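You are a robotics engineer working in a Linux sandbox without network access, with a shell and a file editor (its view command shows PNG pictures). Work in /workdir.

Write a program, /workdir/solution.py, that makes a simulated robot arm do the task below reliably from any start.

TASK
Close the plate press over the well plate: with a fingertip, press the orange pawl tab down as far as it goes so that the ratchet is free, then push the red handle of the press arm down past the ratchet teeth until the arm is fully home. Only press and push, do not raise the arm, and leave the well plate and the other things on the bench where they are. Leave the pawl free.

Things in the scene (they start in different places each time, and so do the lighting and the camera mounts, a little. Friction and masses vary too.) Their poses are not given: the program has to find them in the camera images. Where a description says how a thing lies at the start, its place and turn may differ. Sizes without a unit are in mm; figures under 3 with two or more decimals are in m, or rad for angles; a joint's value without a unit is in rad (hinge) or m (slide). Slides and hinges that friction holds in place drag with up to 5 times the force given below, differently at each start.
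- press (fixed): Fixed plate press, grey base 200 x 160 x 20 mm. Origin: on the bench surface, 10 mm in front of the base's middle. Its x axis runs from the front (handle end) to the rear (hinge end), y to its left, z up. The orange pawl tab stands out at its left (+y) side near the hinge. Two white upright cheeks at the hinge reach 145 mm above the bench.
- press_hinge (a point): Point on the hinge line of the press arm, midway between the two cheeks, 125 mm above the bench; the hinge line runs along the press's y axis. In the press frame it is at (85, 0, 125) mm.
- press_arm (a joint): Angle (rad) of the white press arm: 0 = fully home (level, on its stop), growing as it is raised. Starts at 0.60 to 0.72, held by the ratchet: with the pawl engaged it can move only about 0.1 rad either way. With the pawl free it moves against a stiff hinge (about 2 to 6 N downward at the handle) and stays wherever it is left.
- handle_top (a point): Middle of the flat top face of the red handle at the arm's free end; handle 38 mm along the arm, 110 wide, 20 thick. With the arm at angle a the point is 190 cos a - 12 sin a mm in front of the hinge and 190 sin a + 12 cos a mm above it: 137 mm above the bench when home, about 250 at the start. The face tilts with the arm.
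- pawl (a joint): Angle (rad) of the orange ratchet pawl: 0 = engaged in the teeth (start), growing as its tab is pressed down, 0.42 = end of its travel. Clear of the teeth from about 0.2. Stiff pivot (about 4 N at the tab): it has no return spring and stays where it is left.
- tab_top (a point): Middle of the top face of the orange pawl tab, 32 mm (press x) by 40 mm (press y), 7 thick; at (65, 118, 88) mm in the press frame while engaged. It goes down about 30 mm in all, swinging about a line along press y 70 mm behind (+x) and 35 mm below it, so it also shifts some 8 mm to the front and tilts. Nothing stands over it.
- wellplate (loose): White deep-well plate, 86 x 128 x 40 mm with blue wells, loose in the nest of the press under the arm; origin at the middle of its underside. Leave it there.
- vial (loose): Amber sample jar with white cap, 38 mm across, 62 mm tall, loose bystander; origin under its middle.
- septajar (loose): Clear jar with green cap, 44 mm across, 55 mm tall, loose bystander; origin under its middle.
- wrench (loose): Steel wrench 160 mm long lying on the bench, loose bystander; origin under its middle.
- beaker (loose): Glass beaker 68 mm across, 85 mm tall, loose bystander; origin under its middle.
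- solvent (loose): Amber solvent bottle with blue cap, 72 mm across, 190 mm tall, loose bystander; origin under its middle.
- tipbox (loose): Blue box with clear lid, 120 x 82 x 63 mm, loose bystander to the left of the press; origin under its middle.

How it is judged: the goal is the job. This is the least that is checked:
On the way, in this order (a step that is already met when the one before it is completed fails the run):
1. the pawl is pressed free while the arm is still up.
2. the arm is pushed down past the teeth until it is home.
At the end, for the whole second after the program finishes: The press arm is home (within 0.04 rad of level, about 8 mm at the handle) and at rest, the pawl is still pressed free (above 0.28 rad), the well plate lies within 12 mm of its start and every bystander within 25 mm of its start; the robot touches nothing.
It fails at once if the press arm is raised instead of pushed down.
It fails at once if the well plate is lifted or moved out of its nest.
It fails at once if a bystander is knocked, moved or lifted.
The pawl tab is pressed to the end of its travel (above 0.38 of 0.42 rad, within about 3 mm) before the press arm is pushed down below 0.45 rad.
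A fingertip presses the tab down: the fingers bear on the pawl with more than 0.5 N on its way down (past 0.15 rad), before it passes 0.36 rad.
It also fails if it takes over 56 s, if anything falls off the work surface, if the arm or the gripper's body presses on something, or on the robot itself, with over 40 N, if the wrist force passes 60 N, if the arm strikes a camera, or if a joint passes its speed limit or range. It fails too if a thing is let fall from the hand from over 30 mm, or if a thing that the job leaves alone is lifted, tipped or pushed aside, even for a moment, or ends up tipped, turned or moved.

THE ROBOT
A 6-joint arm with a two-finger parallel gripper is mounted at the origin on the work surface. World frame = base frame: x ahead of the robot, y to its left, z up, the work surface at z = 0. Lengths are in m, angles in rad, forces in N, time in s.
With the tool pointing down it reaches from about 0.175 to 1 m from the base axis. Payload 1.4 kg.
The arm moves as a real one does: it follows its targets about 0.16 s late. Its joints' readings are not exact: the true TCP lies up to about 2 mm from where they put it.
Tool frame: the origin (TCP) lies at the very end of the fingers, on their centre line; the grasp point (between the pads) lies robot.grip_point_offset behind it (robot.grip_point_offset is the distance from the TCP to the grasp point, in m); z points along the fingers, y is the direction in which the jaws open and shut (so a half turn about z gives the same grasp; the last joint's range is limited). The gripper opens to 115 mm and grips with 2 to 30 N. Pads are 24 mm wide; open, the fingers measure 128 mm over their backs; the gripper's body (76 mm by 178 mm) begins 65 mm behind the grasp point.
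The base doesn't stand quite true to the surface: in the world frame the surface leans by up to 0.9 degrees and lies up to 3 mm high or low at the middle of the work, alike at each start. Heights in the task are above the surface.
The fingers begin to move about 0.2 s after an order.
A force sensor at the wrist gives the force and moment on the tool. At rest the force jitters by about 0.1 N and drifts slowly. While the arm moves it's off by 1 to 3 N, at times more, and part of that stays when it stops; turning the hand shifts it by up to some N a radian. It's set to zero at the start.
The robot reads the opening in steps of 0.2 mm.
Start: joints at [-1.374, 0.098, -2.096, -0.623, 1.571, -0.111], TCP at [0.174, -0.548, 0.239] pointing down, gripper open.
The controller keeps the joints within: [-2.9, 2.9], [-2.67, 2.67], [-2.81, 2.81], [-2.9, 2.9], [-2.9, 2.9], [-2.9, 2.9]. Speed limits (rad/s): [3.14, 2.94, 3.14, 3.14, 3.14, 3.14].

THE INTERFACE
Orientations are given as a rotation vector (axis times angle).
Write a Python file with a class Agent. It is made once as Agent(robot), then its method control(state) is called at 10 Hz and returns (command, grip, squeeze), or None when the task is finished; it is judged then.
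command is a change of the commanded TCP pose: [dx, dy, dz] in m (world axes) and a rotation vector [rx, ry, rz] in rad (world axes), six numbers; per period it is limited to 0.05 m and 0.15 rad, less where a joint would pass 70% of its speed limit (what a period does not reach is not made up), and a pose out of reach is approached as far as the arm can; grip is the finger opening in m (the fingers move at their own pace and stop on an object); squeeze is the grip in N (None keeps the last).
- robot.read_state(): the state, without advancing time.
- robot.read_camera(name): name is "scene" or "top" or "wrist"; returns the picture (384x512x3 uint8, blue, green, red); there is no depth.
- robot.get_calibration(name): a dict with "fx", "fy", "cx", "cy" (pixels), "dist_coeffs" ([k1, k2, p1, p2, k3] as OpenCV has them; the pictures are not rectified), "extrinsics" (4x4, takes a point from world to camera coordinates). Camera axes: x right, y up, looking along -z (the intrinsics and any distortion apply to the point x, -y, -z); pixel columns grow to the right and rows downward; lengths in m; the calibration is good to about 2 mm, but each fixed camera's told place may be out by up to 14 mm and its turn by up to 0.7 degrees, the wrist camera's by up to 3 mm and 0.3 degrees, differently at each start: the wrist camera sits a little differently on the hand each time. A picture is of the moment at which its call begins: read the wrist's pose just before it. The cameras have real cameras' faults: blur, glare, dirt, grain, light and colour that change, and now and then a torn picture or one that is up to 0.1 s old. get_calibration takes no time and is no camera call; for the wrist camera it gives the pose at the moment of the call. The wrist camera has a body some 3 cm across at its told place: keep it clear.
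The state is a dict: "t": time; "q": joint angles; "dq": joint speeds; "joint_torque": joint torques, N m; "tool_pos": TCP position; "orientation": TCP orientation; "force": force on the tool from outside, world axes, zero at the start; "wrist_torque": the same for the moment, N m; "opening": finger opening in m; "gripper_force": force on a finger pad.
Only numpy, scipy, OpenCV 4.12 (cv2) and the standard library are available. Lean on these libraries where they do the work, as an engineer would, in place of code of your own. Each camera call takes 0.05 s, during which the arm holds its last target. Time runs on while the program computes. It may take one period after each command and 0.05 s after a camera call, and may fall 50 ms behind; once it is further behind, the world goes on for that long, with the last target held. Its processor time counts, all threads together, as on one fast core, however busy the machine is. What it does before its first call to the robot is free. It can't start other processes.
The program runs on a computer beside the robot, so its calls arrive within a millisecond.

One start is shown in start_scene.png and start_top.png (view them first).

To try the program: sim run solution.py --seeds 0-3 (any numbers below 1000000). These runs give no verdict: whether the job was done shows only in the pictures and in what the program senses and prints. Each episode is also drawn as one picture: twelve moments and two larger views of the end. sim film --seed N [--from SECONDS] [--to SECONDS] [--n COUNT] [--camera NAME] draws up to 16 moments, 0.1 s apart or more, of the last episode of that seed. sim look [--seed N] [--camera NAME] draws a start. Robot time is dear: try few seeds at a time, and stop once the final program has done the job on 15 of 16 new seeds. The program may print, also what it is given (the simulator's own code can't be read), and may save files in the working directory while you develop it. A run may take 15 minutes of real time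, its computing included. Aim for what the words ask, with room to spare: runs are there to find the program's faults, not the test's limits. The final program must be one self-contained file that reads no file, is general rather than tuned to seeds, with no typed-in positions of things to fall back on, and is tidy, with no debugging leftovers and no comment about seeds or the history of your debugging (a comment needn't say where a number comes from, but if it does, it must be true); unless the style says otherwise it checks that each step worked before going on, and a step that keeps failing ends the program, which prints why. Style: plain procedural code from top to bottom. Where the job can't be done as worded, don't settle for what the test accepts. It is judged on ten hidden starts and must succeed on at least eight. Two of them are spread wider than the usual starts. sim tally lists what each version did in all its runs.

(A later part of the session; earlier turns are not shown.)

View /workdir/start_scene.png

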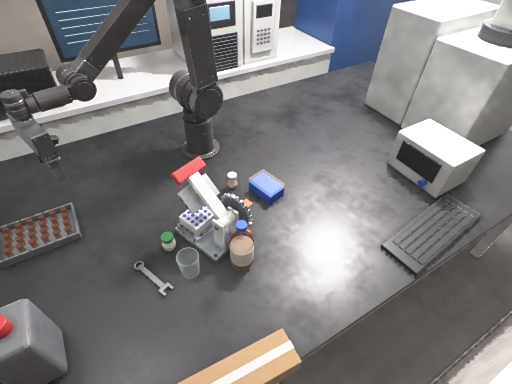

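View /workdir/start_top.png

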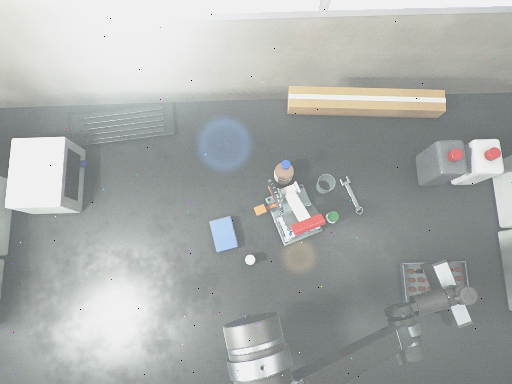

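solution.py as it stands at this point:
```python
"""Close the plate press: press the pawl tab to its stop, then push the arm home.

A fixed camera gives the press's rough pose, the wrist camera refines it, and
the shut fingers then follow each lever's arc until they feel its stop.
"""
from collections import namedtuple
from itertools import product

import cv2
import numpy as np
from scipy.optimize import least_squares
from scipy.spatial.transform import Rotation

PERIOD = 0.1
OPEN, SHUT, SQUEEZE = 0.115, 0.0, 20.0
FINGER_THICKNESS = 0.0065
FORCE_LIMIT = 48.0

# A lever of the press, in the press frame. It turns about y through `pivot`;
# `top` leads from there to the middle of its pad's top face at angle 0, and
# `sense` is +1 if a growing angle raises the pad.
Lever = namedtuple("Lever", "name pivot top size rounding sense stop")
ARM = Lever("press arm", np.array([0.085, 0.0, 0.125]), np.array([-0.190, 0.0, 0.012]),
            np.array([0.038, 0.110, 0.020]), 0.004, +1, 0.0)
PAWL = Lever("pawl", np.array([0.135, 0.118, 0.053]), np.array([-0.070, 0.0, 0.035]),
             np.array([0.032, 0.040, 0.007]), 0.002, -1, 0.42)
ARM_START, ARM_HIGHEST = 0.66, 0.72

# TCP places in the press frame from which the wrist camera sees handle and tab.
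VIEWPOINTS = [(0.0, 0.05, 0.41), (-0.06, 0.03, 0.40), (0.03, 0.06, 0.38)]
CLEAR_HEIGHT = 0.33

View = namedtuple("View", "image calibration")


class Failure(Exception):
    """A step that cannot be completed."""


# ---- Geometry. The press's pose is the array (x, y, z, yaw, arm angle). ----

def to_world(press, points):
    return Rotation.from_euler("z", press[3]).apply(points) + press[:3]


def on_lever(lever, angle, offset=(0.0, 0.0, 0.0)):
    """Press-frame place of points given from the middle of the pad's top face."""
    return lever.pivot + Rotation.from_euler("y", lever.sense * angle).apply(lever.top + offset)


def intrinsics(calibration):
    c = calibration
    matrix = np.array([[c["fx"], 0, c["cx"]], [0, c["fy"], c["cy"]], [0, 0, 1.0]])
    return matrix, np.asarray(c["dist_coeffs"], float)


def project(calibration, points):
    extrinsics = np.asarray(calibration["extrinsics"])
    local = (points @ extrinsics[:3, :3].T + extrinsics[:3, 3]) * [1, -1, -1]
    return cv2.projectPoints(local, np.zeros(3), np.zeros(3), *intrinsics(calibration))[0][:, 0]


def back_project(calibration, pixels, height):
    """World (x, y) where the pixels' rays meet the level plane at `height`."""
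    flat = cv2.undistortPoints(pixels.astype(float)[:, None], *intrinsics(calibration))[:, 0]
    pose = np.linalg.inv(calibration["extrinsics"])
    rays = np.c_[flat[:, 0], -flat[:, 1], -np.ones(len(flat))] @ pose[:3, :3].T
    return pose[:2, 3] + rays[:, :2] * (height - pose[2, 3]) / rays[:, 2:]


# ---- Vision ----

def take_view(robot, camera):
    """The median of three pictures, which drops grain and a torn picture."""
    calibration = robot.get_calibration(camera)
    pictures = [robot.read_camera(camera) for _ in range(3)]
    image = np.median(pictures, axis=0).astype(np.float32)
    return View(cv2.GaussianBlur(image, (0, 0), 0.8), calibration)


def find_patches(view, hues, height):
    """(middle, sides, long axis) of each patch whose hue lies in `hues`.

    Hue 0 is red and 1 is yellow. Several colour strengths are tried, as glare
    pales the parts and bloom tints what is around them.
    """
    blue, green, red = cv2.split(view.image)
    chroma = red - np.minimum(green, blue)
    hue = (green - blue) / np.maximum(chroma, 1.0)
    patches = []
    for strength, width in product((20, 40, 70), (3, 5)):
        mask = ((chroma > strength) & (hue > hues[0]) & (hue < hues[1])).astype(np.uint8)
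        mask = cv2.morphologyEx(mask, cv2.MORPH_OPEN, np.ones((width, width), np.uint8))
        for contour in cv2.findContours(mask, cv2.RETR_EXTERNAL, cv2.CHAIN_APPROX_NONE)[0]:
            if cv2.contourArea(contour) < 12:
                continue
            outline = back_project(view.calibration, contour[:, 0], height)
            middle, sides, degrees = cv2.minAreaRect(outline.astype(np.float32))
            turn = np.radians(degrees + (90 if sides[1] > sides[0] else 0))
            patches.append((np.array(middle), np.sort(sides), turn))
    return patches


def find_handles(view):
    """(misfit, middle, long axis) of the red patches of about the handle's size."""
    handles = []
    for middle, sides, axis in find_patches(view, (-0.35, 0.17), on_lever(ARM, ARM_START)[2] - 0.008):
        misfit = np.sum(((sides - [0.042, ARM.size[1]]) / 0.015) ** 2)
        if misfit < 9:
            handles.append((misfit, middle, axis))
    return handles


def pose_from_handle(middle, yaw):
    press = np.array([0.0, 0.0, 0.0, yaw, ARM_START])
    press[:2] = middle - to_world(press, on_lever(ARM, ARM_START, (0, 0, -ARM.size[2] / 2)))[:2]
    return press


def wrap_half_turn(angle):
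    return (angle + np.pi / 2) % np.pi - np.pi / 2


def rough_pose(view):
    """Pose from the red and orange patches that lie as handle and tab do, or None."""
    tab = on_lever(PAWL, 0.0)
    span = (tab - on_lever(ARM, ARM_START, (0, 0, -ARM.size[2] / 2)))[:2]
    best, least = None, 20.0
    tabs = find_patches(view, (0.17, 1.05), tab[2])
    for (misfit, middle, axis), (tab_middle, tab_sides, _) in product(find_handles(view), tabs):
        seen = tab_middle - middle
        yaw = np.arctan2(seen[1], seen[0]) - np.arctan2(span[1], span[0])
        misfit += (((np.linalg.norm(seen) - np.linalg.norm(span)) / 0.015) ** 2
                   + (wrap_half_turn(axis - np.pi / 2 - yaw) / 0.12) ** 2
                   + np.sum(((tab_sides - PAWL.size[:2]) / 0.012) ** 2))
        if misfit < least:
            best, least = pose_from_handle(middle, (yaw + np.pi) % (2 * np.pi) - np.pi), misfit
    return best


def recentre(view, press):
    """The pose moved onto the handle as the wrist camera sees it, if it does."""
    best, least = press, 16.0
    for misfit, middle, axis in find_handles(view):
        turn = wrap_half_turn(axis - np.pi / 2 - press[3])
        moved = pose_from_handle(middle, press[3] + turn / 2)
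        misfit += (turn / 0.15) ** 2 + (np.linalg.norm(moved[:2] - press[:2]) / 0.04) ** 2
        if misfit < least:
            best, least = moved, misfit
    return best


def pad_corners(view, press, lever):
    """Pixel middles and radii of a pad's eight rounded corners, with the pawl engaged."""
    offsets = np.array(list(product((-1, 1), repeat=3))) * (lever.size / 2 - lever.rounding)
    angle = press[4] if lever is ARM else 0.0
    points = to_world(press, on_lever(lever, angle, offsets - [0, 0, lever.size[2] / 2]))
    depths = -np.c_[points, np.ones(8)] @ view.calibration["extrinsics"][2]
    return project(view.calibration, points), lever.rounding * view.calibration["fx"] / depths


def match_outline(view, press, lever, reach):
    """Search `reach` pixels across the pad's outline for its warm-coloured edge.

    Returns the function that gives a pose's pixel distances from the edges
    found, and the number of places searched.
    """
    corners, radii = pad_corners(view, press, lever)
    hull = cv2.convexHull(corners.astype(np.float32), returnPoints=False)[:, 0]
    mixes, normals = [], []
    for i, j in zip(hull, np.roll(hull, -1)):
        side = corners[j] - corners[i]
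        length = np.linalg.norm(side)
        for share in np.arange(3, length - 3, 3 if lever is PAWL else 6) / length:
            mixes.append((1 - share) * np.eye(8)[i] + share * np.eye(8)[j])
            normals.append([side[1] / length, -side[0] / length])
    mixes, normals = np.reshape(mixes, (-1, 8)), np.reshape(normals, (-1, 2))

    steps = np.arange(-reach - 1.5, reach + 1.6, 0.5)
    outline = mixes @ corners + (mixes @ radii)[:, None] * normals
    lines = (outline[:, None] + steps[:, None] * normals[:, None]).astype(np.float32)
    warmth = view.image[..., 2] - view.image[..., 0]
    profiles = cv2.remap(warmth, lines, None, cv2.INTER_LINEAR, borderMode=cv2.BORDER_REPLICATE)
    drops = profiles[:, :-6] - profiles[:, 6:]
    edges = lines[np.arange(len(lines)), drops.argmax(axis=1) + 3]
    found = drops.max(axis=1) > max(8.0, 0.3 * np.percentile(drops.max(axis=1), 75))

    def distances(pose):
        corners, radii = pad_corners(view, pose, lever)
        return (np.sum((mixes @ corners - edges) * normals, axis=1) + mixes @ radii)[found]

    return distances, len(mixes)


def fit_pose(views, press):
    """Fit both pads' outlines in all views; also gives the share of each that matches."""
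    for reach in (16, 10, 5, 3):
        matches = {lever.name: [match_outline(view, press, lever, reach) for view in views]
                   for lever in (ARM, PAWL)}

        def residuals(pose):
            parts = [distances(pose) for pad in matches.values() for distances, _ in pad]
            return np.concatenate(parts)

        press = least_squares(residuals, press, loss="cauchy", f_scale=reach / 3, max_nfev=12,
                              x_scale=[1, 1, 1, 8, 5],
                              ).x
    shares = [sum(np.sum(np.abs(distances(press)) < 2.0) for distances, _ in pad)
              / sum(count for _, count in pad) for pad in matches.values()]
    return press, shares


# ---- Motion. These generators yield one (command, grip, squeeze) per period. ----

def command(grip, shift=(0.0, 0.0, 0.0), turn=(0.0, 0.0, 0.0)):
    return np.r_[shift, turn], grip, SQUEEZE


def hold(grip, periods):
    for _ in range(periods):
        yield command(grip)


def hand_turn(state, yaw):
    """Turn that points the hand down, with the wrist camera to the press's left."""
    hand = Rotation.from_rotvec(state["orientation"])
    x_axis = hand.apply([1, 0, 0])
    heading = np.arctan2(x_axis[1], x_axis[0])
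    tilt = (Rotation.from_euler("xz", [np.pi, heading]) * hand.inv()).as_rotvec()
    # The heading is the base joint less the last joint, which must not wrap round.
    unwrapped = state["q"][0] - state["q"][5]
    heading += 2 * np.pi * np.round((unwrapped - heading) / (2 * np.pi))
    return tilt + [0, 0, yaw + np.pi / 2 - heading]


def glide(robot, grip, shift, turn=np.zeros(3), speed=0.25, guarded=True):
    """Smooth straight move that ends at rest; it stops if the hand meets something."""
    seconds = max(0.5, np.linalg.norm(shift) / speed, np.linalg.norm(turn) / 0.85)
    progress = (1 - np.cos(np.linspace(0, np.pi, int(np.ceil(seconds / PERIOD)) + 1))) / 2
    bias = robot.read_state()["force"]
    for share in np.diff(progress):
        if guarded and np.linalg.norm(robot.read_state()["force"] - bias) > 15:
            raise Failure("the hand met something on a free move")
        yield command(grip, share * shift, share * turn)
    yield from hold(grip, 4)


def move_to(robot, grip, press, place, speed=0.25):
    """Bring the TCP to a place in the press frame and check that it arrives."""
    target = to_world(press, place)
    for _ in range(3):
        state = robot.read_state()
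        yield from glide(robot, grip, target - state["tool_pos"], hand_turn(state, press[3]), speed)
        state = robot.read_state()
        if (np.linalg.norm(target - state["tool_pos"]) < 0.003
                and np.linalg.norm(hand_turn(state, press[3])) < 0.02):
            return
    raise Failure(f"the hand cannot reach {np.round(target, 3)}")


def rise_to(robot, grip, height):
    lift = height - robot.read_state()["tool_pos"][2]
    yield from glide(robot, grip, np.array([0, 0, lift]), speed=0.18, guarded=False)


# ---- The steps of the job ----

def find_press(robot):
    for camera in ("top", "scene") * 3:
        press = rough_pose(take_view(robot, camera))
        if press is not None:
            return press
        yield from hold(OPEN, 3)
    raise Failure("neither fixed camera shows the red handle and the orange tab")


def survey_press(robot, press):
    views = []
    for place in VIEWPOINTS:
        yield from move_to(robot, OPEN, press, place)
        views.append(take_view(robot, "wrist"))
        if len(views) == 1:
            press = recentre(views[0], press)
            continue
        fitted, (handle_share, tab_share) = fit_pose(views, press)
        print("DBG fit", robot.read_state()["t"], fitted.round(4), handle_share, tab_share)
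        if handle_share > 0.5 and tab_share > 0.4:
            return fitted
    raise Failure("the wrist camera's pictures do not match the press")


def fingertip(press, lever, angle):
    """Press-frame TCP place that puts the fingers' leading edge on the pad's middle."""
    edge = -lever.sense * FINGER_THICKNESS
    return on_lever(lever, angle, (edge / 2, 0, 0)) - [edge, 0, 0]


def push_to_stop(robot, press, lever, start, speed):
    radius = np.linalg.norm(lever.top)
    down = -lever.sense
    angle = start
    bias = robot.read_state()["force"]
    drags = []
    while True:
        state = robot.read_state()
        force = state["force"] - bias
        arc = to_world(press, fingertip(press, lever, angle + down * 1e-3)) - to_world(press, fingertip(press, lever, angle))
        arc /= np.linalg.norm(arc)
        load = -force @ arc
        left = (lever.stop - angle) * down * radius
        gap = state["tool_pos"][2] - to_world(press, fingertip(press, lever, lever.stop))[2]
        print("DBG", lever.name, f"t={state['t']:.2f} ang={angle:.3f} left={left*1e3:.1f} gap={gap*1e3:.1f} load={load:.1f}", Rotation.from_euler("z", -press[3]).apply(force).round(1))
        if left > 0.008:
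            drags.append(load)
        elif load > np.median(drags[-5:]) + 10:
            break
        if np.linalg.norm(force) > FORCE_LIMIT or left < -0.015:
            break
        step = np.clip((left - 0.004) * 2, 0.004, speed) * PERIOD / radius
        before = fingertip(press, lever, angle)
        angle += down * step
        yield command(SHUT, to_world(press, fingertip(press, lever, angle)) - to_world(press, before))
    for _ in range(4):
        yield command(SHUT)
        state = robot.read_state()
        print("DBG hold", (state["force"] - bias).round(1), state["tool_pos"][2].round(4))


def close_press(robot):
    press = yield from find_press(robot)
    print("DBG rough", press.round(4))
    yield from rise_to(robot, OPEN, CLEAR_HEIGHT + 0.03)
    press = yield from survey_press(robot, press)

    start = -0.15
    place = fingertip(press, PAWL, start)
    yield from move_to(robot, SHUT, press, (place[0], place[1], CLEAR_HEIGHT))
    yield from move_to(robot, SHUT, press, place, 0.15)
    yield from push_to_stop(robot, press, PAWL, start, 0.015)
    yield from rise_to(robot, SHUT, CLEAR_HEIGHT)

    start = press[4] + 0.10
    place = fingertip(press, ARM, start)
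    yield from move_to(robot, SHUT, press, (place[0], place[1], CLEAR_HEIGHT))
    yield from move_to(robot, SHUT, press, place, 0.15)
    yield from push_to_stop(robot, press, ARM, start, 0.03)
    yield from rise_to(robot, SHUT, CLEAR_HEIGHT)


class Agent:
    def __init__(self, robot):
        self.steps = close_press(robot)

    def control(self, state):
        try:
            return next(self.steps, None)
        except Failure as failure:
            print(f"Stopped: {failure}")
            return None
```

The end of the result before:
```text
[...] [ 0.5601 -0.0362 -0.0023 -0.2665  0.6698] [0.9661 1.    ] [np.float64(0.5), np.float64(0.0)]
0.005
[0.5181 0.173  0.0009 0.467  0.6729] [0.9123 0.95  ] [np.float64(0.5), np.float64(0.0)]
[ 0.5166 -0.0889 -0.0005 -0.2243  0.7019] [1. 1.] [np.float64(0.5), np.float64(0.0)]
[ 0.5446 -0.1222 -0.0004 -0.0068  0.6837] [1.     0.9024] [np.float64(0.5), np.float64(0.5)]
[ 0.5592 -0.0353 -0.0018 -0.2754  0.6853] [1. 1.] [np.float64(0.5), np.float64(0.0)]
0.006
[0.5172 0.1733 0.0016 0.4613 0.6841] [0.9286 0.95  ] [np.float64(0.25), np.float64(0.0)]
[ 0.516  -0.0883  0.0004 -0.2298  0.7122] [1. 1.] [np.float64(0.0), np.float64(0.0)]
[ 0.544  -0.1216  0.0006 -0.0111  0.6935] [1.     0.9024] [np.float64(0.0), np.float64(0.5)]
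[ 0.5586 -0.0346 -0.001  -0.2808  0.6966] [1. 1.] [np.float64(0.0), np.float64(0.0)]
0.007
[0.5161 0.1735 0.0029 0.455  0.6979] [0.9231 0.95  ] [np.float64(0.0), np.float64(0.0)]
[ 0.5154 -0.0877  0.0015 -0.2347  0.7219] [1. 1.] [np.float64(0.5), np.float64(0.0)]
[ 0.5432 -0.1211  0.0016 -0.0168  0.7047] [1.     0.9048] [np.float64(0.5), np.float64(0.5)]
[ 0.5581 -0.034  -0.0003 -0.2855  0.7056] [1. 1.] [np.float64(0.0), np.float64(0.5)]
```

```bash
cd /workdir; sed -i 's/0.110, 0.020\]), 0.004/0.110, 0.020]), 0.006/' solution.py
cat > hook.py <<'E'

import pickle
_log={'views':[]}
_tv=take_view
def take_view(robot,camera):
    v=_tv(robot,camera); _log['views'].append((camera,v.image.astype(np.uint8),v.calibration)); return v
_sp=survey_press
def survey_press(robot,press):
    _log['rough']=press
    p=yield from _sp(robot,press); _log['press']=p; return p
_cp=close_press
def close_press(robot):
    try:
        yield from _cp(robot)
        print('DBG done',robot.read_state()['t'])
        p=_log['press']
        yield from move_to(robot,OPEN,p,VIEWPOINTS[0]); take_view(robot,'wrist')
    finally:
        pickle.dump(_log,open('d/r_%.3f_%.3f.pkl'%tuple(_log['rough'][:2].round(2)),'wb'))
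E
cat solution.py hook.py > dev.py; sim run dev.py --seeds 0-1
```

```text
seed 0: ran (30.9 s)
  peaks (forces smoothed over 0.04 s; joint_speed as a share of its limit): {'wrist_N': 36.3, 'joint_speed': 0.27}
  printed:
    DBG rough [ 0.5555 -0.1207  0.     -0.0248  0.66  ]
    DBG fit 6.25 [ 5.444e-01 -1.216e-01  4.000e-04 -6.200e-03  6.855e-01] 1.0 0.891566265060241
    DBG pawl t=9.35 ang=-0.150 left=44.6 gap=40.0 load=0.0 [0. 0. 0.]
    DBG pawl t=9.45 ang=-0.131 left=43.1 gap=40.0 load=0.0 [-0.1  0.1  0.1]
    DBG pawl t=9.55 ang=-0.112 left=41.6 gap=39.2 load=0.0 [ 0.1  0.1 -0.1]
    DBG pawl t=9.65 ang=-0.093 left=40.1 gap=37.6 load=0.2 [ 0.1 -0.5  0.2]
    DBG pawl t=9.75 ang=-0.073 left=38.6 gap=36.1 load=-0.2 [-0.1 -0.4 -0.1]
    DBG pawl t=9.85 ang=-0.054 left=37.1 gap=34.8 load=0.5 [0.2 0.1 0.4]
    DBG pawl t=9.95 ang=-0.035 left=35.6 gap=33.6 load=0.2 [-0.   0.1  0.2]
    DBG pawl t=10.05 ang=-0.016 left=34.1 gap=32.4 load=-0.3 [-0.3  0.3 -0.2]
    DBG pawl t=10.15 ang=0.003 left=32.6 gap=31.1 load=-0.0 [ 0.2  0.7 -0.1]
    DBG pawl t=10.25 ang=0.022 left=31.1 gap=29.9 load=-0.0 [-0.3  0.2  0.1]
    DBG pawl t=10.35 ang=0.042 left=29.6 gap=28.6 load=0.2 [ 0.3 -0.3  0. ]
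    DBG pawl t=10.45 ang=0.061 left=28.1 gap=28.3 load=8.4 [-6.4  2.2 12.1]
    DBG pawl t=10.55 ang=0.080 left=26.6 gap=28.1 load=11.6 [-8.9  2.7 16.5]
    DBG pawl t=10.65 ang=0.099 left=25.1 gap=27.2 load=12.8 [-9.3  2.1 17.6]
    DBG pawl t=10.75 ang=0.118 left=23.6 gap=26.1 load=13.9 [-10.9   1.9  19. ]
    DBG pawl t=10.85 ang=0.137 left=22.1 gap=24.8 load=13.6 [-11.1   2.   18.5]
    DBG pawl t=10.95 ang=0.157 left=20.6 gap=23.3 load=13.7 [-10.7   2.   18. ]
    DBG pawl t=11.05 ang=0.176 left=19.1 gap=21.8 load=13.7 [-10.4   2.2  17.7]
    DBG pawl t=11.15 ang=0.195 left=17.6 gap=20.3 load=13.1 [-11.3   2.1  17. ]
    DBG pawl t=11.25 ang=0.214 left=16.1 gap=18.8 load=13.4 [-11.1   2.1  17. ]
    DBG pawl t=11.35 ang=0.233 left=14.6 gap=17.3 load=13.3 [-11.3   2.1  16.6]
    DBG pawl t=11.45 ang=0.252 left=13.1 gap=15.8 load=13.0 [-11.    2.1  15.9]
    DBG pawl t=11.55 ang=0.272 left=11.6 gap=14.3 load=13.5 [-10.7   2.4  16.1]
    DBG pawl t=11.65 ang=0.291 left=10.1 gap=12.7 load=13.9 [-10.7   2.3  16.2]
    DBG pawl t=11.75 ang=0.306 left=8.9 gap=11.2 load=13.5 [-10.3   1.6  15.6]
    DBG pawl t=11.85 ang=0.319 left=7.9 gap=9.9 load=13.3 [-10.5   1.9  15.2]
    DBG pawl t=11.95 ang=0.329 left=7.1 gap=8.7 load=12.9 [-9.6  2.  14.5]
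    DBG pawl t=12.05 ang=0.337 left=6.5 gap=7.8 load=12.6 [-10.3   2.1  14.3]
    DBG pawl t=12.15 ang=0.343 left=6.0 gap=7.1 load=12.9 [-9.8  2.1 14.4]
    DBG pawl t=12.25 ang=0.348 left=5.6 gap=6.5 load=12.9 [-10.    2.4  14.4]
    DBG pawl t=12.35 ang=0.354 left=5.2 gap=6.0 load=12.8 [-10.1   2.4  14.2]
    DBG pawl t=12.45 ang=0.359 left=4.8 gap=5.6 load=13.0 [-10.5   2.3  14.4]
    DBG pawl t=12.55 ang=0.364 left=4.4 gap=5.2 load=13.1 [-10.1   2.4  14.4]
    DBG pawl t=12.65 ang=0.369 left=4.0 gap=4.8 load=13.1 [-10.    2.4  14.3]
    DBG pawl t=12.75 ang=0.374 left=3.6 gap=4.4 load=13.1 [-10.4   2.2  14.3]
    DBG pawl t=12.85 ang=0.379 left=3.2 gap=4.0 load=13.0 [-10.2   2.3  14.1]
    DBG pawl t=12.95 ang=0.384 left=2.8 gap=3.6 load=12.9 [-10.1   2.1  14. ]
    DBG pawl t=13.05 ang=0.389 left=2.4 gap=3.2 load=13.0 [-9.9  2.  14. ]
    DBG pawl t=13.15 ang=0.394 left=2.0 gap=2.8 load=13.0 [-9.7  2.1 13.9]
    DBG pawl t=13.25 ang=0.400 left=1.6 gap=2.4 load=13.0 [-10.    2.1  13.9]
    DBG pawl t=13.35 ang=0.405 left=1.2 gap=2.0 load=13.1 [-10.1   2.   14. ]
    DBG pawl t=13.45 ang=0.410 left=0.8 gap=1.6 load=13.2 [-10.5   2.4  14. ]
    DBG pawl t=13.55 ang=0.415 left=0.4 gap=1.2 load=12.9 [-10.4   2.3  13.6]
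    DBG pawl t=13.65 ang=0.420 left=0.0 gap=0.8 load=12.8 [-10.3   2.2  13.4]
    DBG pawl t=13.75 ang=0.425 left=-0.4 gap=0.4 load=12.9 [-10.3   2.1  13.5]
    DBG pawl t=13.85 ang=0.430 left=-0.8 gap=-0.0 load=12.9 [-10.1   2.1  13.5]
    DBG pawl t=13.95 ang=0.435 left=-1.2 gap=-0.4 load=13.0 [-10.6   2.3  13.5]
    DBG pawl t=14.05 ang=0.440 left=-1.6 gap=-0.8 load=12.9 [-10.4   2.5  13.3]
    DBG pawl t=14.15 ang=0.446 left=-2.0 gap=-1.2 load=12.9 [-10.3   2.7  13.3]
    DBG pawl t=14.25 ang=0.451 left=-2.4 gap=-1.6 load=13.1 [-10.2   2.3  13.4]
    DBG pawl t=14.35 ang=0.456 left=-2.8 gap=-2.0 load=13.0 [-10.1   2.1  13.3]
    DBG pawl t=14.45 ang=0.461 left=-3.2 gap=-2.4 load=12.9 [-10.2   2.1  13.1]
    DBG pawl t=14.55 ang=0.466 left=-3.6 gap=-2.8 load=13.0 [-10.2   2.1  13.1]
    DBG pawl t=14.65 ang=0.471 left=-4.0 gap=-3.2 load=14.9 [-11.4   2.3  15. ]
    DBG pawl t=14.75 ang=0.476 left=-4.4 gap=-3.3 load=18.7 [-14.3   3.1  18.8]
    DBG pawl t=14.85 ang=0.481 left=-4.8 gap=-3.4 load=21.5 [-16.2   3.4  21.6]
    DBG pawl t=14.95 ang=0.486 left=-5.2 gap=-3.5 load=24.8 [-18.7   4.   24.7]
    DBG hold [-20.9   4.4  28.2] 0.0546
    DBG hold [-21.9   4.6  28.8] 0.0545
    DBG hold [-21.6   4.7  29. ] 0.0545
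    DBG hold [-21.7   4.4  29. ] 0.0545
    DBG press arm t=19.25 ang=0.785 left=149.5 gap=133.0 load=0.0 [0. 0. 0.]
    DBG press arm t=19.35 ang=0.770 left=146.5 gap=133.3 load=-0.1 [ 0.2 -0.2 -0.4]
    DBG press arm t=19.45 ang=0.754 left=143.5 gap=132.6 load=0.1 [-0.   0.1  0.2]
    DBG press arm t=19.55 ang=0.738 left=140.5 gap=130.1 load=-0.1 [ 0.3 -0.2 -0.4]
    DBG press arm t=19.65 ang=0.722 left=137.5 gap=127.6 load=0.3 [0.2 0.3 0.3]
    DBG press arm t=19.75 ang=0.707 left=134.5 gap=125.6 load=-0.0 [-0.1 -0.4  0.1]
    DBG press arm t=19.85 ang=0.691 left=131.5 gap=123.5 load=-0.4 [-0.2 -0.6 -0.4]
    DBG press arm t=19.95 ang=0.675 left=128.5 gap=121.3 load=0.1 [-0.1 -0.7  0.2]
    DBG press arm t=20.05 ang=0.659 left=125.5 gap=119.0 load=-0.3 [-0.  -0.4 -0.4]
    DBG press arm t=20.15 ang=0.644 left=122.5 gap=117.7 load=4.7 [2.4 1.2 4.1]
    DBG press arm t=20.25 ang=0.628 left=119.5 gap=116.1 load=4.4 [3.6 1.2 2.7]
    DBG press arm t=20.35 ang=0.612 left=116.5 gap=113.2 load=4.3 [2.3 1.1 3.7]
    DBG press arm t=20.45 ang=0.596 left=113.5 gap=110.2 load=4.3 [1.5 1.9 4.3]
    DBG press arm t=20.55 ang=0.581 left=110.5 gap=107.6 load=4.4 [1.  2.  4.7]
    DBG press arm t=20.65 ang=0.565 left=107.5 gap=105.1 load=4.5 [0.6 2.6 5.1]
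    DBG press arm t=20.75 ang=0.549 left=104.5 gap=102.6 load=4.2 [-0.5  3.   5.5]
    DBG press arm t=20.85 ang=0.533 left=101.5 gap=100.1 load=4.9 [-0.1  2.8  6. ]
    DBG press arm t=20.95 ang=0.518 left=98.5 gap=97.7 load=4.2 [0.  3.3 5. ]
    DBG press arm t=21.05 ang=0.502 left=95.5 gap=95.4 load=4.2 [1.  3.7 4.3]
    DBG press arm t=21.15 ang=0.486 left=92.5 gap=93.2 load=4.7 [2.3 4.5 4. ]
    DBG press arm t=21.25 ang=0.470 left=89.5 gap=90.5 load=4.8 [1.5 4.1 4.8]
    DBG press arm t=21.35 ang=0.455 left=86.5 gap=87.6 load=4.6 [0.5 3.7 5. ]
    DBG press arm t=21.45 ang=0.439 left=83.5 gap=84.7 load=4.2 [0.4 3.8 4.6]
    DBG press arm t=21.55 ang=0.423 left=80.5 gap=82.0 load=3.9 [-0.4  4.4  4.7]
    DBG press arm t=21.65 ang=0.407 left=77.5 gap=79.3 load=4.1 [0.  4.2 4.6]
    DBG press arm t=21.75 ang=0.392 left=74.5 gap=76.6 load=4.2 [-0.1  4.7  4.7]
    DBG press arm t=21.85 ang=0.376 left=71.5 gap=73.9 load=5.2 [0.4 3.4 5.5]
    DBG press arm t=21.95 ang=0.360 left=68.5 gap=71.1 load=4.4 [-0.6  3.7  5.1]
    DBG press arm t=22.05 ang=0.344 left=65.5 gap=68.4 load=4.3 [-0.8  3.4  5. ]
    DBG press arm t=22.15 ang=0.328 left=62.5 gap=65.6 load=3.7 [-0.8  3.3  4.4]
    DBG press arm t=22.25 ang=0.313 left=59.5 gap=62.8 load=4.0 [-1.4  3.2  4.9]
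    DBG press arm t=22.35 ang=0.297 left=56.5 gap=59.9 load=4.0 [-1.2  4.   4.8]
    DBG press arm t=22.45 ang=0.281 left=53.5 gap=57.1 load=4.2 [-0.9  3.4  4.8]
    DBG press arm t=22.55 ang=0.265 left=50.5 gap=54.2 load=3.6 [-1.3  2.9  4.3]
    DBG press arm t=22.65 ang=0.250 left=47.5 gap=51.4 load=4.2 [-1.8  3.   5. ]
    DBG press arm t=22.75 ang=0.234 left=44.5 gap=48.5 load=4.0 [-1.1  3.2  4.5]
    DBG press arm t=22.85 ang=0.218 left=41.5 gap=45.6 load=4.1 [-1.1  3.5  4.6]
    DBG press arm t=22.95 ang=0.202 left=38.5 gap=42.7 load=4.1 [-2.1  3.4  4.8]
    DBG press arm t=23.05 ang=0.187 left=35.5 gap=39.7 load=4.5 [-2.2  2.4  5.2]
    DBG press arm t=23.15 ang=0.171 left=32.5 gap=36.8 load=4.0 [-1.9  3.2  4.6]
    DBG press arm t=23.25 ang=0.155 left=29.5 gap=33.8 load=4.2 [-2.1  2.8  4.8]
    DBG press arm t=23.35 ang=0.139 left=26.5 gap=30.8 load=4.1 [-2.   3.2  4.6]
    DBG press arm t=23.45 ang=0.124 left=23.5 gap=27.9 load=4.1 [-2.4  2.6  4.6]
    DBG press arm t=23.55 ang=0.108 left=20.5 gap=24.9 load=4.2 [-1.8  2.7  4.5]
    DBG press arm t=23.65 ang=0.092 left=17.5 gap=21.9 load=3.8 [-3.1  2.1  4.4]
    DBG press arm t=23.75 ang=0.078 left=14.8 gap=18.9 load=4.0 [-2.9  2.5  4.4]
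    DBG press arm t=23.85 ang=0.067 left=12.7 gap=16.0 load=4.0 [-2.3  2.8  4.3]
    DBG press arm t=23.95 ang=0.057 left=10.9 gap=13.5 load=3.6 [-2.1  2.4  3.9]
    DBG press arm t=24.05 ang=0.050 left=9.5 gap=11.6 load=3.3 [-2.8  2.6  3.6]
    DBG press arm t=24.15 ang=0.044 left=8.4 gap=10.1 load=4.0 [-2.8  2.3  4.3]
    DBG press arm t=24.25 ang=0.040 left=7.5 gap=8.8 load=4.1 [-2.5  2.3  4.4]
    DBG press arm t=24.35 ang=0.036 left=6.8 gap=7.9 load=4.0 [-2.5  1.7  4.3]
    DBG press arm t=24.45 ang=0.033 left=6.3 gap=7.1 load=3.9 [-3.1  1.6  4.2]
    DBG press arm t=24.55 ang=0.031 left=5.8 gap=6.4 load=3.8 [-3.   1.9  4.1]
    DBG press arm t=24.65 ang=0.028 left=5.4 gap=5.9 load=4.2 [-3.6  2.   4.5]
    DBG press arm t=24.75 ang=0.026 left=5.0 gap=5.5 load=3.9 [-3.7  1.9  4.2]
    DBG press arm t=24.85 ang=0.024 left=4.6 gap=5.0 load=3.8 [-3.4  1.8  4.1]
    DBG press arm t=24.95 ang=0.022 left=4.2 gap=4.6 load=3.7 [-3.3  1.7  4. ]
    DBG press arm t=25.05 ang=0.020 left=3.8 gap=4.2 load=3.8 [-3.2  1.5  4. ]
    DBG press arm t=25.15 ang=0.018 left=3.4 gap=3.8 load=3.6 [-3.4  1.4  3.9]
    DBG press arm t=25.25 ang=0.016 left=3.0 gap=3.4 load=3.7 [-3.3  1.1  4. ]
    DBG press arm t=25.35 ang=0.014 left=2.6 gap=2.9 load=3.7 [-3.9  1.3  4. ]
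    DBG press arm t=25.45 ang=0.012 left=2.2 gap=2.5 load=3.9 [-3.4  1.3  4.2]
    DBG press arm t=25.55 ang=0.010 left=1.8 gap=2.2 load=3.8 [-3.4  0.9  4. ]
    DBG press arm t=25.65 ang=0.007 left=1.4 gap=1.8 load=3.9 [-3.2  1.1  4.2]
    DBG press arm t=25.75 ang=0.005 left=1.0 gap=1.4 load=4.3 [-3.5  1.   4.6]
    DBG press arm t=25.85 ang=0.003 left=0.6 gap=0.9 load=4.1 [-3.3  0.9  4.3]
    DBG press arm t=25.95 ang=0.001 left=0.2 gap=0.5 load=4.3 [-3.3  1.   4.5]
    DBG press arm t=26.05 ang=-0.001 left=-0.2 gap=0.1 load=4.4 [-3.4  0.9  4.6]
    DBG press arm t=26.15 ang=-0.003 left=-0.6 gap=-0.3 load=4.1 [-3.3  0.6  4.3]
    DBG press arm t=26.25 ang=-0.005 left=-1.0 gap=-0.7 load=4.2 [-3.2  0.7  4.3]
    DBG press arm t=26.35 ang=-0.007 left=-1.4 gap=-1.1 load=3.9 [-3.2  0.5  4.1]
    DBG press arm t=26.45 ang=-0.009 left=-1.8 gap=-1.4 load=10.1 [-7.9  2.  10.5]
    DBG press arm t=26.55 ang=-0.011 left=-2.2 gap=-1.5 load=16.5 [-13.1   3.6  17.2]
    DBG hold [-17.5   5.2  23.5] 0.1359
    DBG hold [-18.5   5.6  24.6] 0.1359
    DBG hold [-18.7   5.7  24.5] 0.1359
    DBG hold [-18.6   5.3  24.3] 0.1359
    DBG done 28.45
seed 1: ran (31.1 s)
  peaks (forces smoothed over 0.04 s; joint_speed as a share of its limit): {'wrist_N': 32.5, 'joint_speed': 0.3}
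  printed:
    DBG rough [0.5123 0.1957 0.     0.4575 0.66  ]
    DBG fit 6.75 [0.5171 0.1731 0.0015 0.4609 0.6841] 1.0 0.9259259259259259
    DBG pawl t=9.85 ang=-0.150 left=44.6 gap=40.0 load=0.0 [0. 0. 0.]
    DBG pawl t=9.95 ang=-0.131 left=43.1 gap=40.0 load=-0.1 [ 0.1 -0.1 -0.2]
    DBG pawl t=10.05 ang=-0.112 left=41.6 gap=39.2 load=0.6 [ 0.7 -0.2  0.3]
    DBG pawl t=10.15 ang=-0.093 left=40.1 gap=37.6 load=0.4 [ 0.3 -0.4  0.3]
    DBG pawl t=10.25 ang=-0.073 left=38.6 gap=36.1 load=-0.1 [ 0.3 -0.5 -0.3]
    DBG pawl t=10.35 ang=-0.054 left=37.1 gap=34.8 load=-0.1 [ 0.1 -0.6 -0.1]
    DBG pawl t=10.45 ang=-0.035 left=35.6 gap=33.6 load=0.4 [ 0.4 -0.2  0.2]
    DBG pawl t=10.55 ang=-0.016 left=34.1 gap=32.4 load=-0.2 [ 0.3 -0.4 -0.4]
    DBG pawl t=10.65 ang=0.003 left=32.6 gap=31.2 load=-0.2 [ 0.4 -0.3 -0.4]
    DBG pawl t=10.75 ang=0.022 left=31.1 gap=29.9 load=-0.2 [ 0.5 -0.3 -0.5]
    DBG pawl t=10.85 ang=0.042 left=29.6 gap=29.1 load=3.7 [-2.9  1.   5.5]
    DBG pawl t=10.95 ang=0.061 left=28.1 gap=28.2 load=4.3 [-1.8  0.6  5.5]
    DBG pawl t=11.05 ang=0.080 left=26.6 gap=27.0 load=4.2 [-2.1  0.7  5.5]
    DBG pawl t=11.15 ang=0.099 left=25.1 gap=25.7 load=3.7 [-2.   0.3  4.7]
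    DBG pawl t=11.25 ang=0.118 left=23.6 gap=24.3 load=4.2 [-2.   0.3  5.2]
    DBG pawl t=11.35 ang=0.137 left=22.1 gap=23.0 load=4.0 [-1.7  0.5  4.8]
    DBG pawl t=11.45 ang=0.157 left=20.6 gap=21.6 load=4.0 [-1.9  0.1  4.8]
    DBG pawl t=11.55 ang=0.176 left=19.1 gap=20.2 load=4.4 [-1.9  0.2  5.2]
    DBG pawl t=11.65 ang=0.195 left=17.6 gap=18.8 load=3.9 [-2.   0.2  4.7]
    DBG pawl t=11.75 ang=0.214 left=16.1 gap=17.4 load=4.0 [-1.7  0.5  4.6]
    DBG pawl t=11.85 ang=0.233 left=14.6 gap=16.0 load=4.3 [-2.3  0.3  5. ]
    DBG pawl t=11.95 ang=0.252 left=13.1 gap=14.5 load=4.2 [-1.5  0.1  4.6]
    DBG pawl t=12.05 ang=0.272 left=11.6 gap=12.9 load=4.0 [-0.8  0.   4.2]
    DBG pawl t=12.15 ang=0.291 left=10.1 gap=11.4 load=3.7 [-0.4  1.1  3.9]
    DBG pawl t=12.25 ang=0.306 left=8.9 gap=9.9 load=4.0 [0.2 1.8 4. ]
    DBG pawl t=12.35 ang=0.319 left=7.9 gap=8.5 load=3.9 [0.5 1.7 3.9]
    DBG pawl t=12.45 ang=0.329 left=7.1 gap=7.4 load=4.3 [0.6 2.3 4.3]
    DBG pawl t=12.55 ang=0.337 left=6.5 gap=6.6 load=4.4 [1.  2.8 4.3]
    DBG pawl t=12.65 ang=0.343 left=6.0 gap=5.9 load=4.5 [0.9 2.8 4.4]
    DBG pawl t=12.75 ang=0.348 left=5.6 gap=5.3 load=4.2 [0.5 2.9 4.2]
    DBG pawl t=12.85 ang=0.354 left=5.2 gap=4.8 load=4.2 [1.1 3.1 4.1]
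    DBG pawl t=12.95 ang=0.359 left=4.8 gap=4.4 load=4.4 [0.8 3.1 4.3]
    DBG pawl t=13.05 ang=0.364 left=4.4 gap=4.0 load=4.2 [0.6 2.9 4.1]
    DBG pawl t=13.15 ang=0.369 left=4.0 gap=3.6 load=4.0 [0.6 2.9 4. ]
    DBG pawl t=13.25 ang=0.374 left=3.6 gap=3.2 load=4.1 [1.  2.9 4. ]
    DBG pawl t=13.35 ang=0.379 left=3.2 gap=2.8 load=4.1 [1.  2.8 4. ]
    DBG pawl t=13.45 ang=0.384 left=2.8 gap=2.4 load=4.1 [0.7 2.6 4. ]
    DBG pawl t=13.55 ang=0.389 left=2.4 gap=2.1 load=4.1 [0.9 2.9 4. ]
    DBG pawl t=13.65 ang=0.394 left=2.0 gap=1.7 load=3.9 [1.  2.8 3.9]
    DBG pawl t=13.75 ang=0.400 left=1.6 gap=1.3 load=4.0 [0.9 2.8 4. ]
    DBG pawl t=13.85 ang=0.405 left=1.2 gap=0.9 load=3.5 [0.9 3.1 3.4]
    DBG pawl t=13.95 ang=0.410 left=0.8 gap=0.5 load=3.7 [0.4 3.2 3.6]
    DBG pawl t=14.05 ang=0.415 left=0.4 gap=0.1 load=3.8 [0.7 3.  3.8]
    DBG pawl t=14.15 ang=0.420 left=0.0 gap=-0.3 load=3.8 [0.7 3.  3.8]
    DBG pawl t=14.25 ang=0.425 left=-0.4 gap=-0.7 load=4.1 [0.4 3.2 4.1]
    DBG pawl t=14.35 ang=0.430 left=-0.8 gap=-1.0 load=3.9 [0.3 3.1 3.9]
    DBG pawl t=14.45 ang=0.435 left=-1.2 gap=-1.4 load=3.7 [-0.2  3.5  3.7]
    DBG pawl t=14.55 ang=0.440 left=-1.6 gap=-1.8 load=3.6 [0.  3.4 3.6]
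    DBG pawl t=14.65 ang=0.446 left=-2.0 gap=-2.2 load=3.8 [0.  3.1 3.8]
    DBG pawl t=14.75 ang=0.451 left=-2.4 gap=-2.6 load=3.7 [0.1 3.1 3.7]
    DBG pawl t=14.85 ang=0.456 left=-2.8 gap=-2.8 load=7.4 [-2.4  4.3  7.4]
    DBG pawl t=14.95 ang=0.461 left=-3.2 gap=-2.9 load=9.9 [-4.4  4.5 10. ]
    DBG pawl t=15.05 ang=0.466 left=-3.6 gap=-3.0 load=12.8 [-6.5  5.  12.9]
    DBG pawl t=15.15 ang=0.471 left=-4.0 gap=-3.2 load=15.8 [-8.9  4.8 15.9]
    DBG hold [-12.1  -0.2  18.8] 0.056
    DBG hold [-12.6  -0.4  19.9] 0.0559
    DBG hold [-12.6  -0.7  19.7] 0.0559
    DBG hold [-12.6  -0.6  19.7] 0.0559
    DBG press arm t=19.45 ang=0.784 left=149.3 gap=133.0 load=0.0 [0. 0. 0.]
    DBG press arm t=19.55 ang=0.768 left=146.3 gap=133.3 load=0.0 [ 0.2  0.4 -0.2]
    DBG press arm t=19.65 ang=0.753 left=143.3 gap=132.6 load=0.0 [-0.2  0.5  0.2]
    DBG press arm t=19.75 ang=0.737 left=140.3 gap=130.1 load=-0.4 [-0.6  0.  -0. ]
    DBG press arm t=19.85 ang=0.721 left=137.3 gap=127.6 load=-0.3 [-0.2  0.3 -0.3]
    DBG press arm t=19.95 ang=0.705 left=134.3 gap=125.5 load=0.0 [-0.   0.5  0. ]
    DBG press arm t=20.05 ang=0.690 left=131.3 gap=123.5 load=-0.4 [-0.4  0.8 -0.1]
    DBG press arm t=20.15 ang=0.674 left=128.3 gap=121.2 load=-0.1 [-0.3  0.8  0.1]
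    DBG press arm t=20.25 ang=0.658 left=125.3 gap=119.6 load=4.4 [2.8 1.5 3.4]
    DBG press arm t=20.35 ang=0.642 left=122.3 gap=118.4 load=4.4 [4.2 1.8 2.2]
    DBG press arm t=20.45 ang=0.627 left=119.3 gap=115.6 load=4.2 [4.  1.6 2.2]
    DBG press arm t=20.55 ang=0.611 left=116.3 gap=112.6 load=4.5 [2.5 1.8 3.7]
    DBG press arm t=20.65 ang=0.595 left=113.3 gap=109.9 load=4.1 [1.9 2.3 3.7]
    DBG press arm t=20.75 ang=0.579 left=110.3 gap=107.5 load=4.0 [1.5 3.  3.9]
    DBG press arm t=20.85 ang=0.563 left=107.3 gap=105.0 load=3.9 [1.2 3.3 3.9]
    DBG press arm t=20.95 ang=0.548 left=104.3 gap=102.5 load=3.9 [1.1 3.8 4. ]
    DBG press arm t=21.05 ang=0.532 left=101.3 gap=99.9 load=4.3 [1.2 4.3 4.3]
    DBG press arm t=21.15 ang=0.516 left=98.3 gap=97.5 load=3.6 [1.9 4.3 3. ]
    DBG press arm t=21.25 ang=0.500 left=95.3 gap=95.2 load=3.8 [2.6 4.3 2.8]
    DBG press arm t=21.35 ang=0.485 left=92.3 gap=93.0 load=4.0 [3.1 4.3 2.8]
    DBG press arm t=21.45 ang=0.469 left=89.3 gap=90.6 load=4.4 [3.1 4.1 3.3]
    DBG press arm t=21.55 ang=0.453 left=86.3 gap=87.7 load=4.5 [2.1 5.  4. ]
    DBG press arm t=21.65 ang=0.437 left=83.3 gap=84.7 load=4.3 [1.4 4.5 4.1]
    DBG press arm t=21.75 ang=0.422 left=80.3 gap=81.9 load=4.2 [0.7 4.2 4.4]
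    DBG press arm t=21.85 ang=0.406 left=77.3 gap=79.2 load=4.7 [0.5 4.2 5. ]
    DBG press arm t=21.95 ang=0.390 left=74.3 gap=76.5 load=3.8 [0.3 4.3 4.1]
    DBG press arm t=22.05 ang=0.374 left=71.3 gap=73.8 load=4.2 [0.4 3.5 4.4]
    DBG press arm t=22.15 ang=0.359 left=68.3 gap=71.0 load=4.1 [0.2 4.2 4.4]
    DBG press arm t=22.25 ang=0.343 left=65.3 gap=68.3 load=4.5 [0.4 3.9 4.7]
    DBG press arm t=22.35 ang=0.327 left=62.3 gap=65.5 load=4.4 [-0.3  3.8  4.9]
    DBG press arm t=22.45 ang=0.311 left=59.3 gap=62.7 load=4.1 [-0.1  3.9  4.4]
    DBG press arm t=22.55 ang=0.296 left=56.3 gap=59.9 load=4.0 [-0.3  4.1  4.4]
    DBG press arm t=22.65 ang=0.280 left=53.3 gap=57.0 load=4.3 [-1.   4.   4.9]
    DBG press arm t=22.75 ang=0.264 left=50.3 gap=54.2 load=4.0 [-0.1  3.5  4.3]
    DBG press arm t=22.85 ang=0.248 left=47.3 gap=51.3 load=4.1 [-0.1  3.6  4.3]
    DBG press arm t=22.95 ang=0.233 left=44.3 gap=48.4 load=4.9 [-0.1  4.1  5.2]
    DBG press arm t=23.05 ang=0.217 left=41.3 gap=45.5 load=3.9 [-0.8  4.5  4.2]
    DBG press arm t=23.15 ang=0.201 left=38.3 gap=42.6 load=4.0 [-1.2  4.   4.5]
    DBG press arm t=23.25 ang=0.185 left=35.3 gap=39.6 load=4.0 [-0.9  3.6  4.4]
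    DBG press arm t=23.35 ang=0.170 left=32.3 gap=36.7 load=4.2 [-1.7  4.   4.8]
    DBG press arm t=23.45 ang=0.154 left=29.3 gap=33.7 load=4.1 [-0.9  4.1  4.4]
    DBG press arm t=23.55 ang=0.138 left=26.3 gap=30.8 load=4.2 [-1.1  3.9  4.5]
    DBG press arm t=23.65 ang=0.122 left=23.3 gap=27.8 load=3.9 [-1.8  4.3  4.3]
    DBG press arm t=23.75 ang=0.106 left=20.3 gap=24.8 load=3.9 [-1.4  3.8  4.2]
    DBG press arm t=23.85 ang=0.091 left=17.3 gap=21.8 load=4.1 [-1.3  3.2  4.3]
    DBG press arm t=23.95 ang=0.077 left=14.6 gap=18.8 load=4.0 [-1.1  4.5  4.2]
    DBG press arm t=24.05 ang=0.066 left=12.5 gap=15.9 load=3.7 [-1.6  4.1  4. ]
    DBG press arm t=24.15 ang=0.057 left=10.8 gap=13.5 load=4.1 [-1.8  4.2  4.3]
    DBG press arm t=24.25 ang=0.050 left=9.4 gap=11.6 load=4.4 [-1.7  3.8  4.6]
    DBG press arm t=24.35 ang=0.044 left=8.3 gap=10.1 load=4.3 [-2.2  3.3  4.5]
    DBG press arm t=24.45 ang=0.039 left=7.5 gap=8.9 load=4.1 [-2.1  3.8  4.4]
    DBG press arm t=24.55 ang=0.036 left=6.8 gap=7.9 load=3.6 [-1.9  3.6  3.8]
    DBG press arm t=24.65 ang=0.033 left=6.2 gap=7.1 load=3.7 [-2.   3.9  3.9]
    DBG press arm t=24.75 ang=0.030 left=5.8 gap=6.5 load=3.5 [-1.8  3.6  3.7]
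    DBG press arm t=24.85 ang=0.028 left=5.4 gap=5.9 load=4.0 [-2.1  3.2  4.2]
    DBG press arm t=24.95 ang=0.026 left=5.0 gap=5.5 load=3.7 [-2.3  3.4  4. ]
    DBG press arm t=25.05 ang=0.024 left=4.6 gap=5.1 load=3.8 [-2.5  3.2  4. ]
    DBG press arm t=25.15 ang=0.022 left=4.2 gap=4.7 load=4.0 [-2.3  3.2  4.2]
    DBG press arm t=25.25 ang=0.020 left=3.8 gap=4.3 load=4.1 [-2.2  3.3  4.3]
    DBG press arm t=25.35 ang=0.018 left=3.4 gap=3.9 load=3.7 [-2.3  2.8  3.9]
    DBG press arm t=25.45 ang=0.016 left=3.0 gap=3.5 load=3.9 [-2.4  3.   4.1]
    DBG press arm t=25.55 ang=0.014 left=2.6 gap=3.1 load=3.4 [-2.5  2.9  3.6]
    DBG press arm t=25.65 ang=0.011 left=2.2 gap=2.6 load=3.7 [-2.4  3.1  3.9]
    DBG press arm t=25.75 ang=0.009 left=1.8 gap=2.2 load=3.7 [-2.3  3.1  3.9]
    DBG press arm t=25.85 ang=0.007 left=1.4 gap=1.9 load=3.8 [-1.8  2.8  3.9]
    DBG press arm t=25.95 ang=0.005 left=1.0 gap=1.5 load=4.2 [-2.2  3.1  4.3]
    DBG press arm t=26.05 ang=0.003 left=0.6 gap=1.0 load=4.0 [-2.1  2.5  4.1]
    DBG press arm t=26.15 ang=0.001 left=0.2 gap=0.6 load=3.5 [-2.5  2.8  3.7]
    DBG press arm t=26.25 ang=-0.001 left=-0.2 gap=0.2 load=3.5 [-2.3  2.7  3.7]
    DBG press arm t=26.35 ang=-0.003 left=-0.6 gap=-0.2 load=3.6 [-2.3  2.5  3.7]
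    DBG press arm t=26.45 ang=-0.005 left=-1.0 gap=-0.6 load=3.7 [-2.8  2.7  3.8]
    DBG press arm t=26.55 ang=-0.007 left=-1.4 gap=-1.0 load=3.6 [-2.8  2.4  3.8]
    DBG press arm t=26.65 ang=-0.010 left=-1.8 gap=-1.3 load=11.2 [-8.1  4.  11.7]
    DBG press arm t=26.75 ang=-0.012 left=-2.2 gap=-1.4 load=17.5 [-13.5   5.3  18.2]
    DBG hold [-19.3  -2.3  25.1] 0.137
    DBG hold [-19.2  -2.1  24.9] 0.137
    DBG hold [-20.1  -2.4  25.9] 0.137
    DBG hold [-20.   -2.5  25.6] 0.137
    DBG done 28.65
seed 0 drawn, picture: /workdir/pics/film_14_0.png
seed 1 drawn, picture: /workdir/pics/film_14_1.png
2 run
```

View /workdir/pics/film_14_0.png

```bash
cd /workdir; sim film --seed 1 --from 10 --to 27 --n 8 --camera wrist; sim film --seed 1 --from 14 --to 16 --n 2 --camera scene
```

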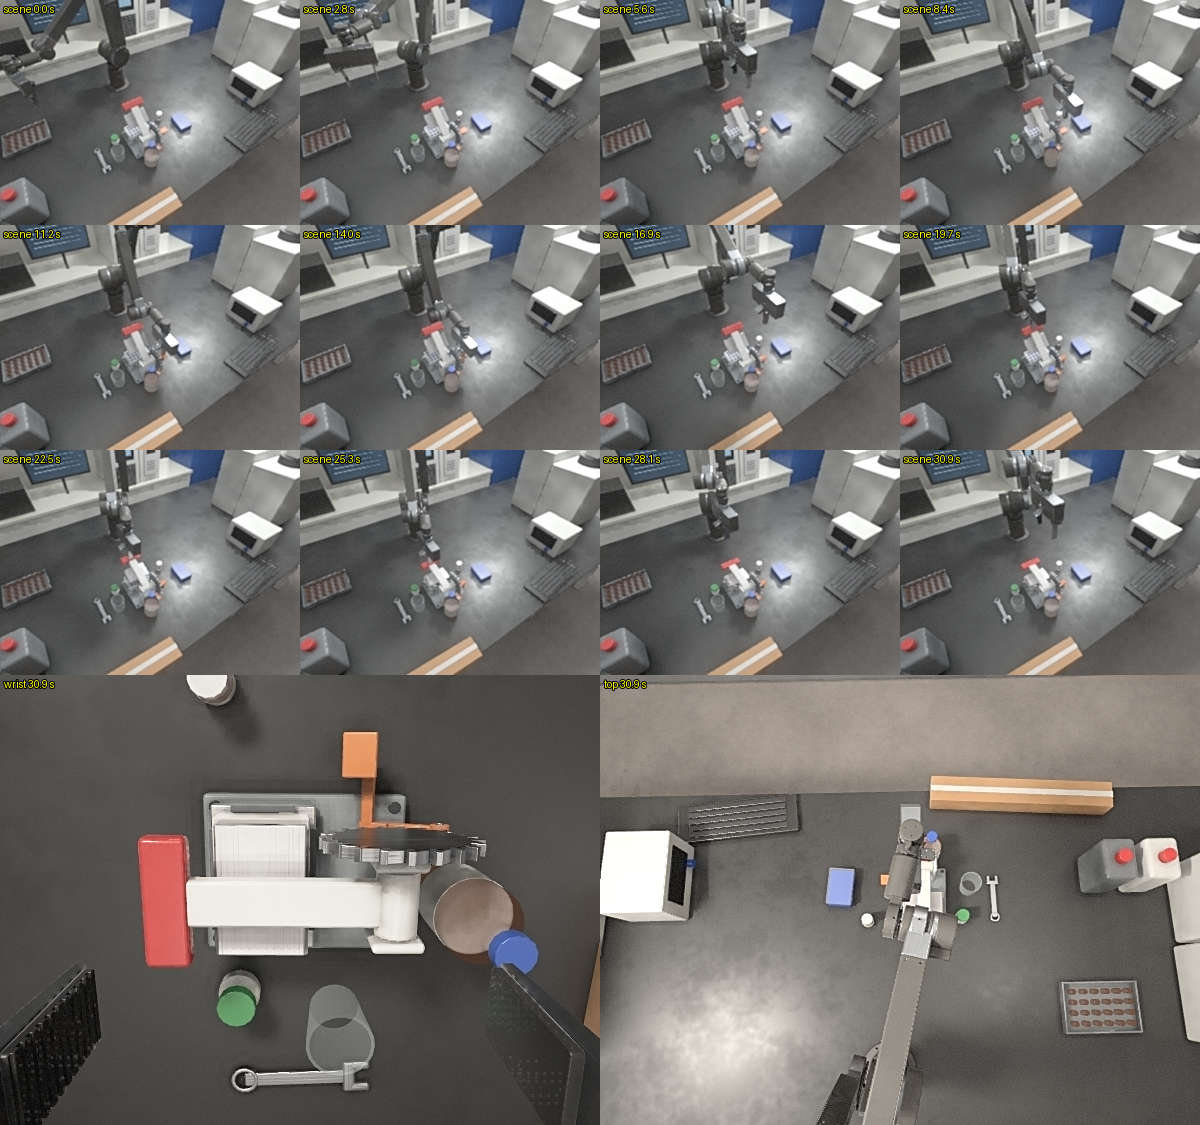

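```text
picture: /workdir/pics/part_0_1.png
picture: /workdir/pics/part_1_1.png
```

View /workdir/pics/part_0_1.png

View /workdir/pics/part_1_1.png

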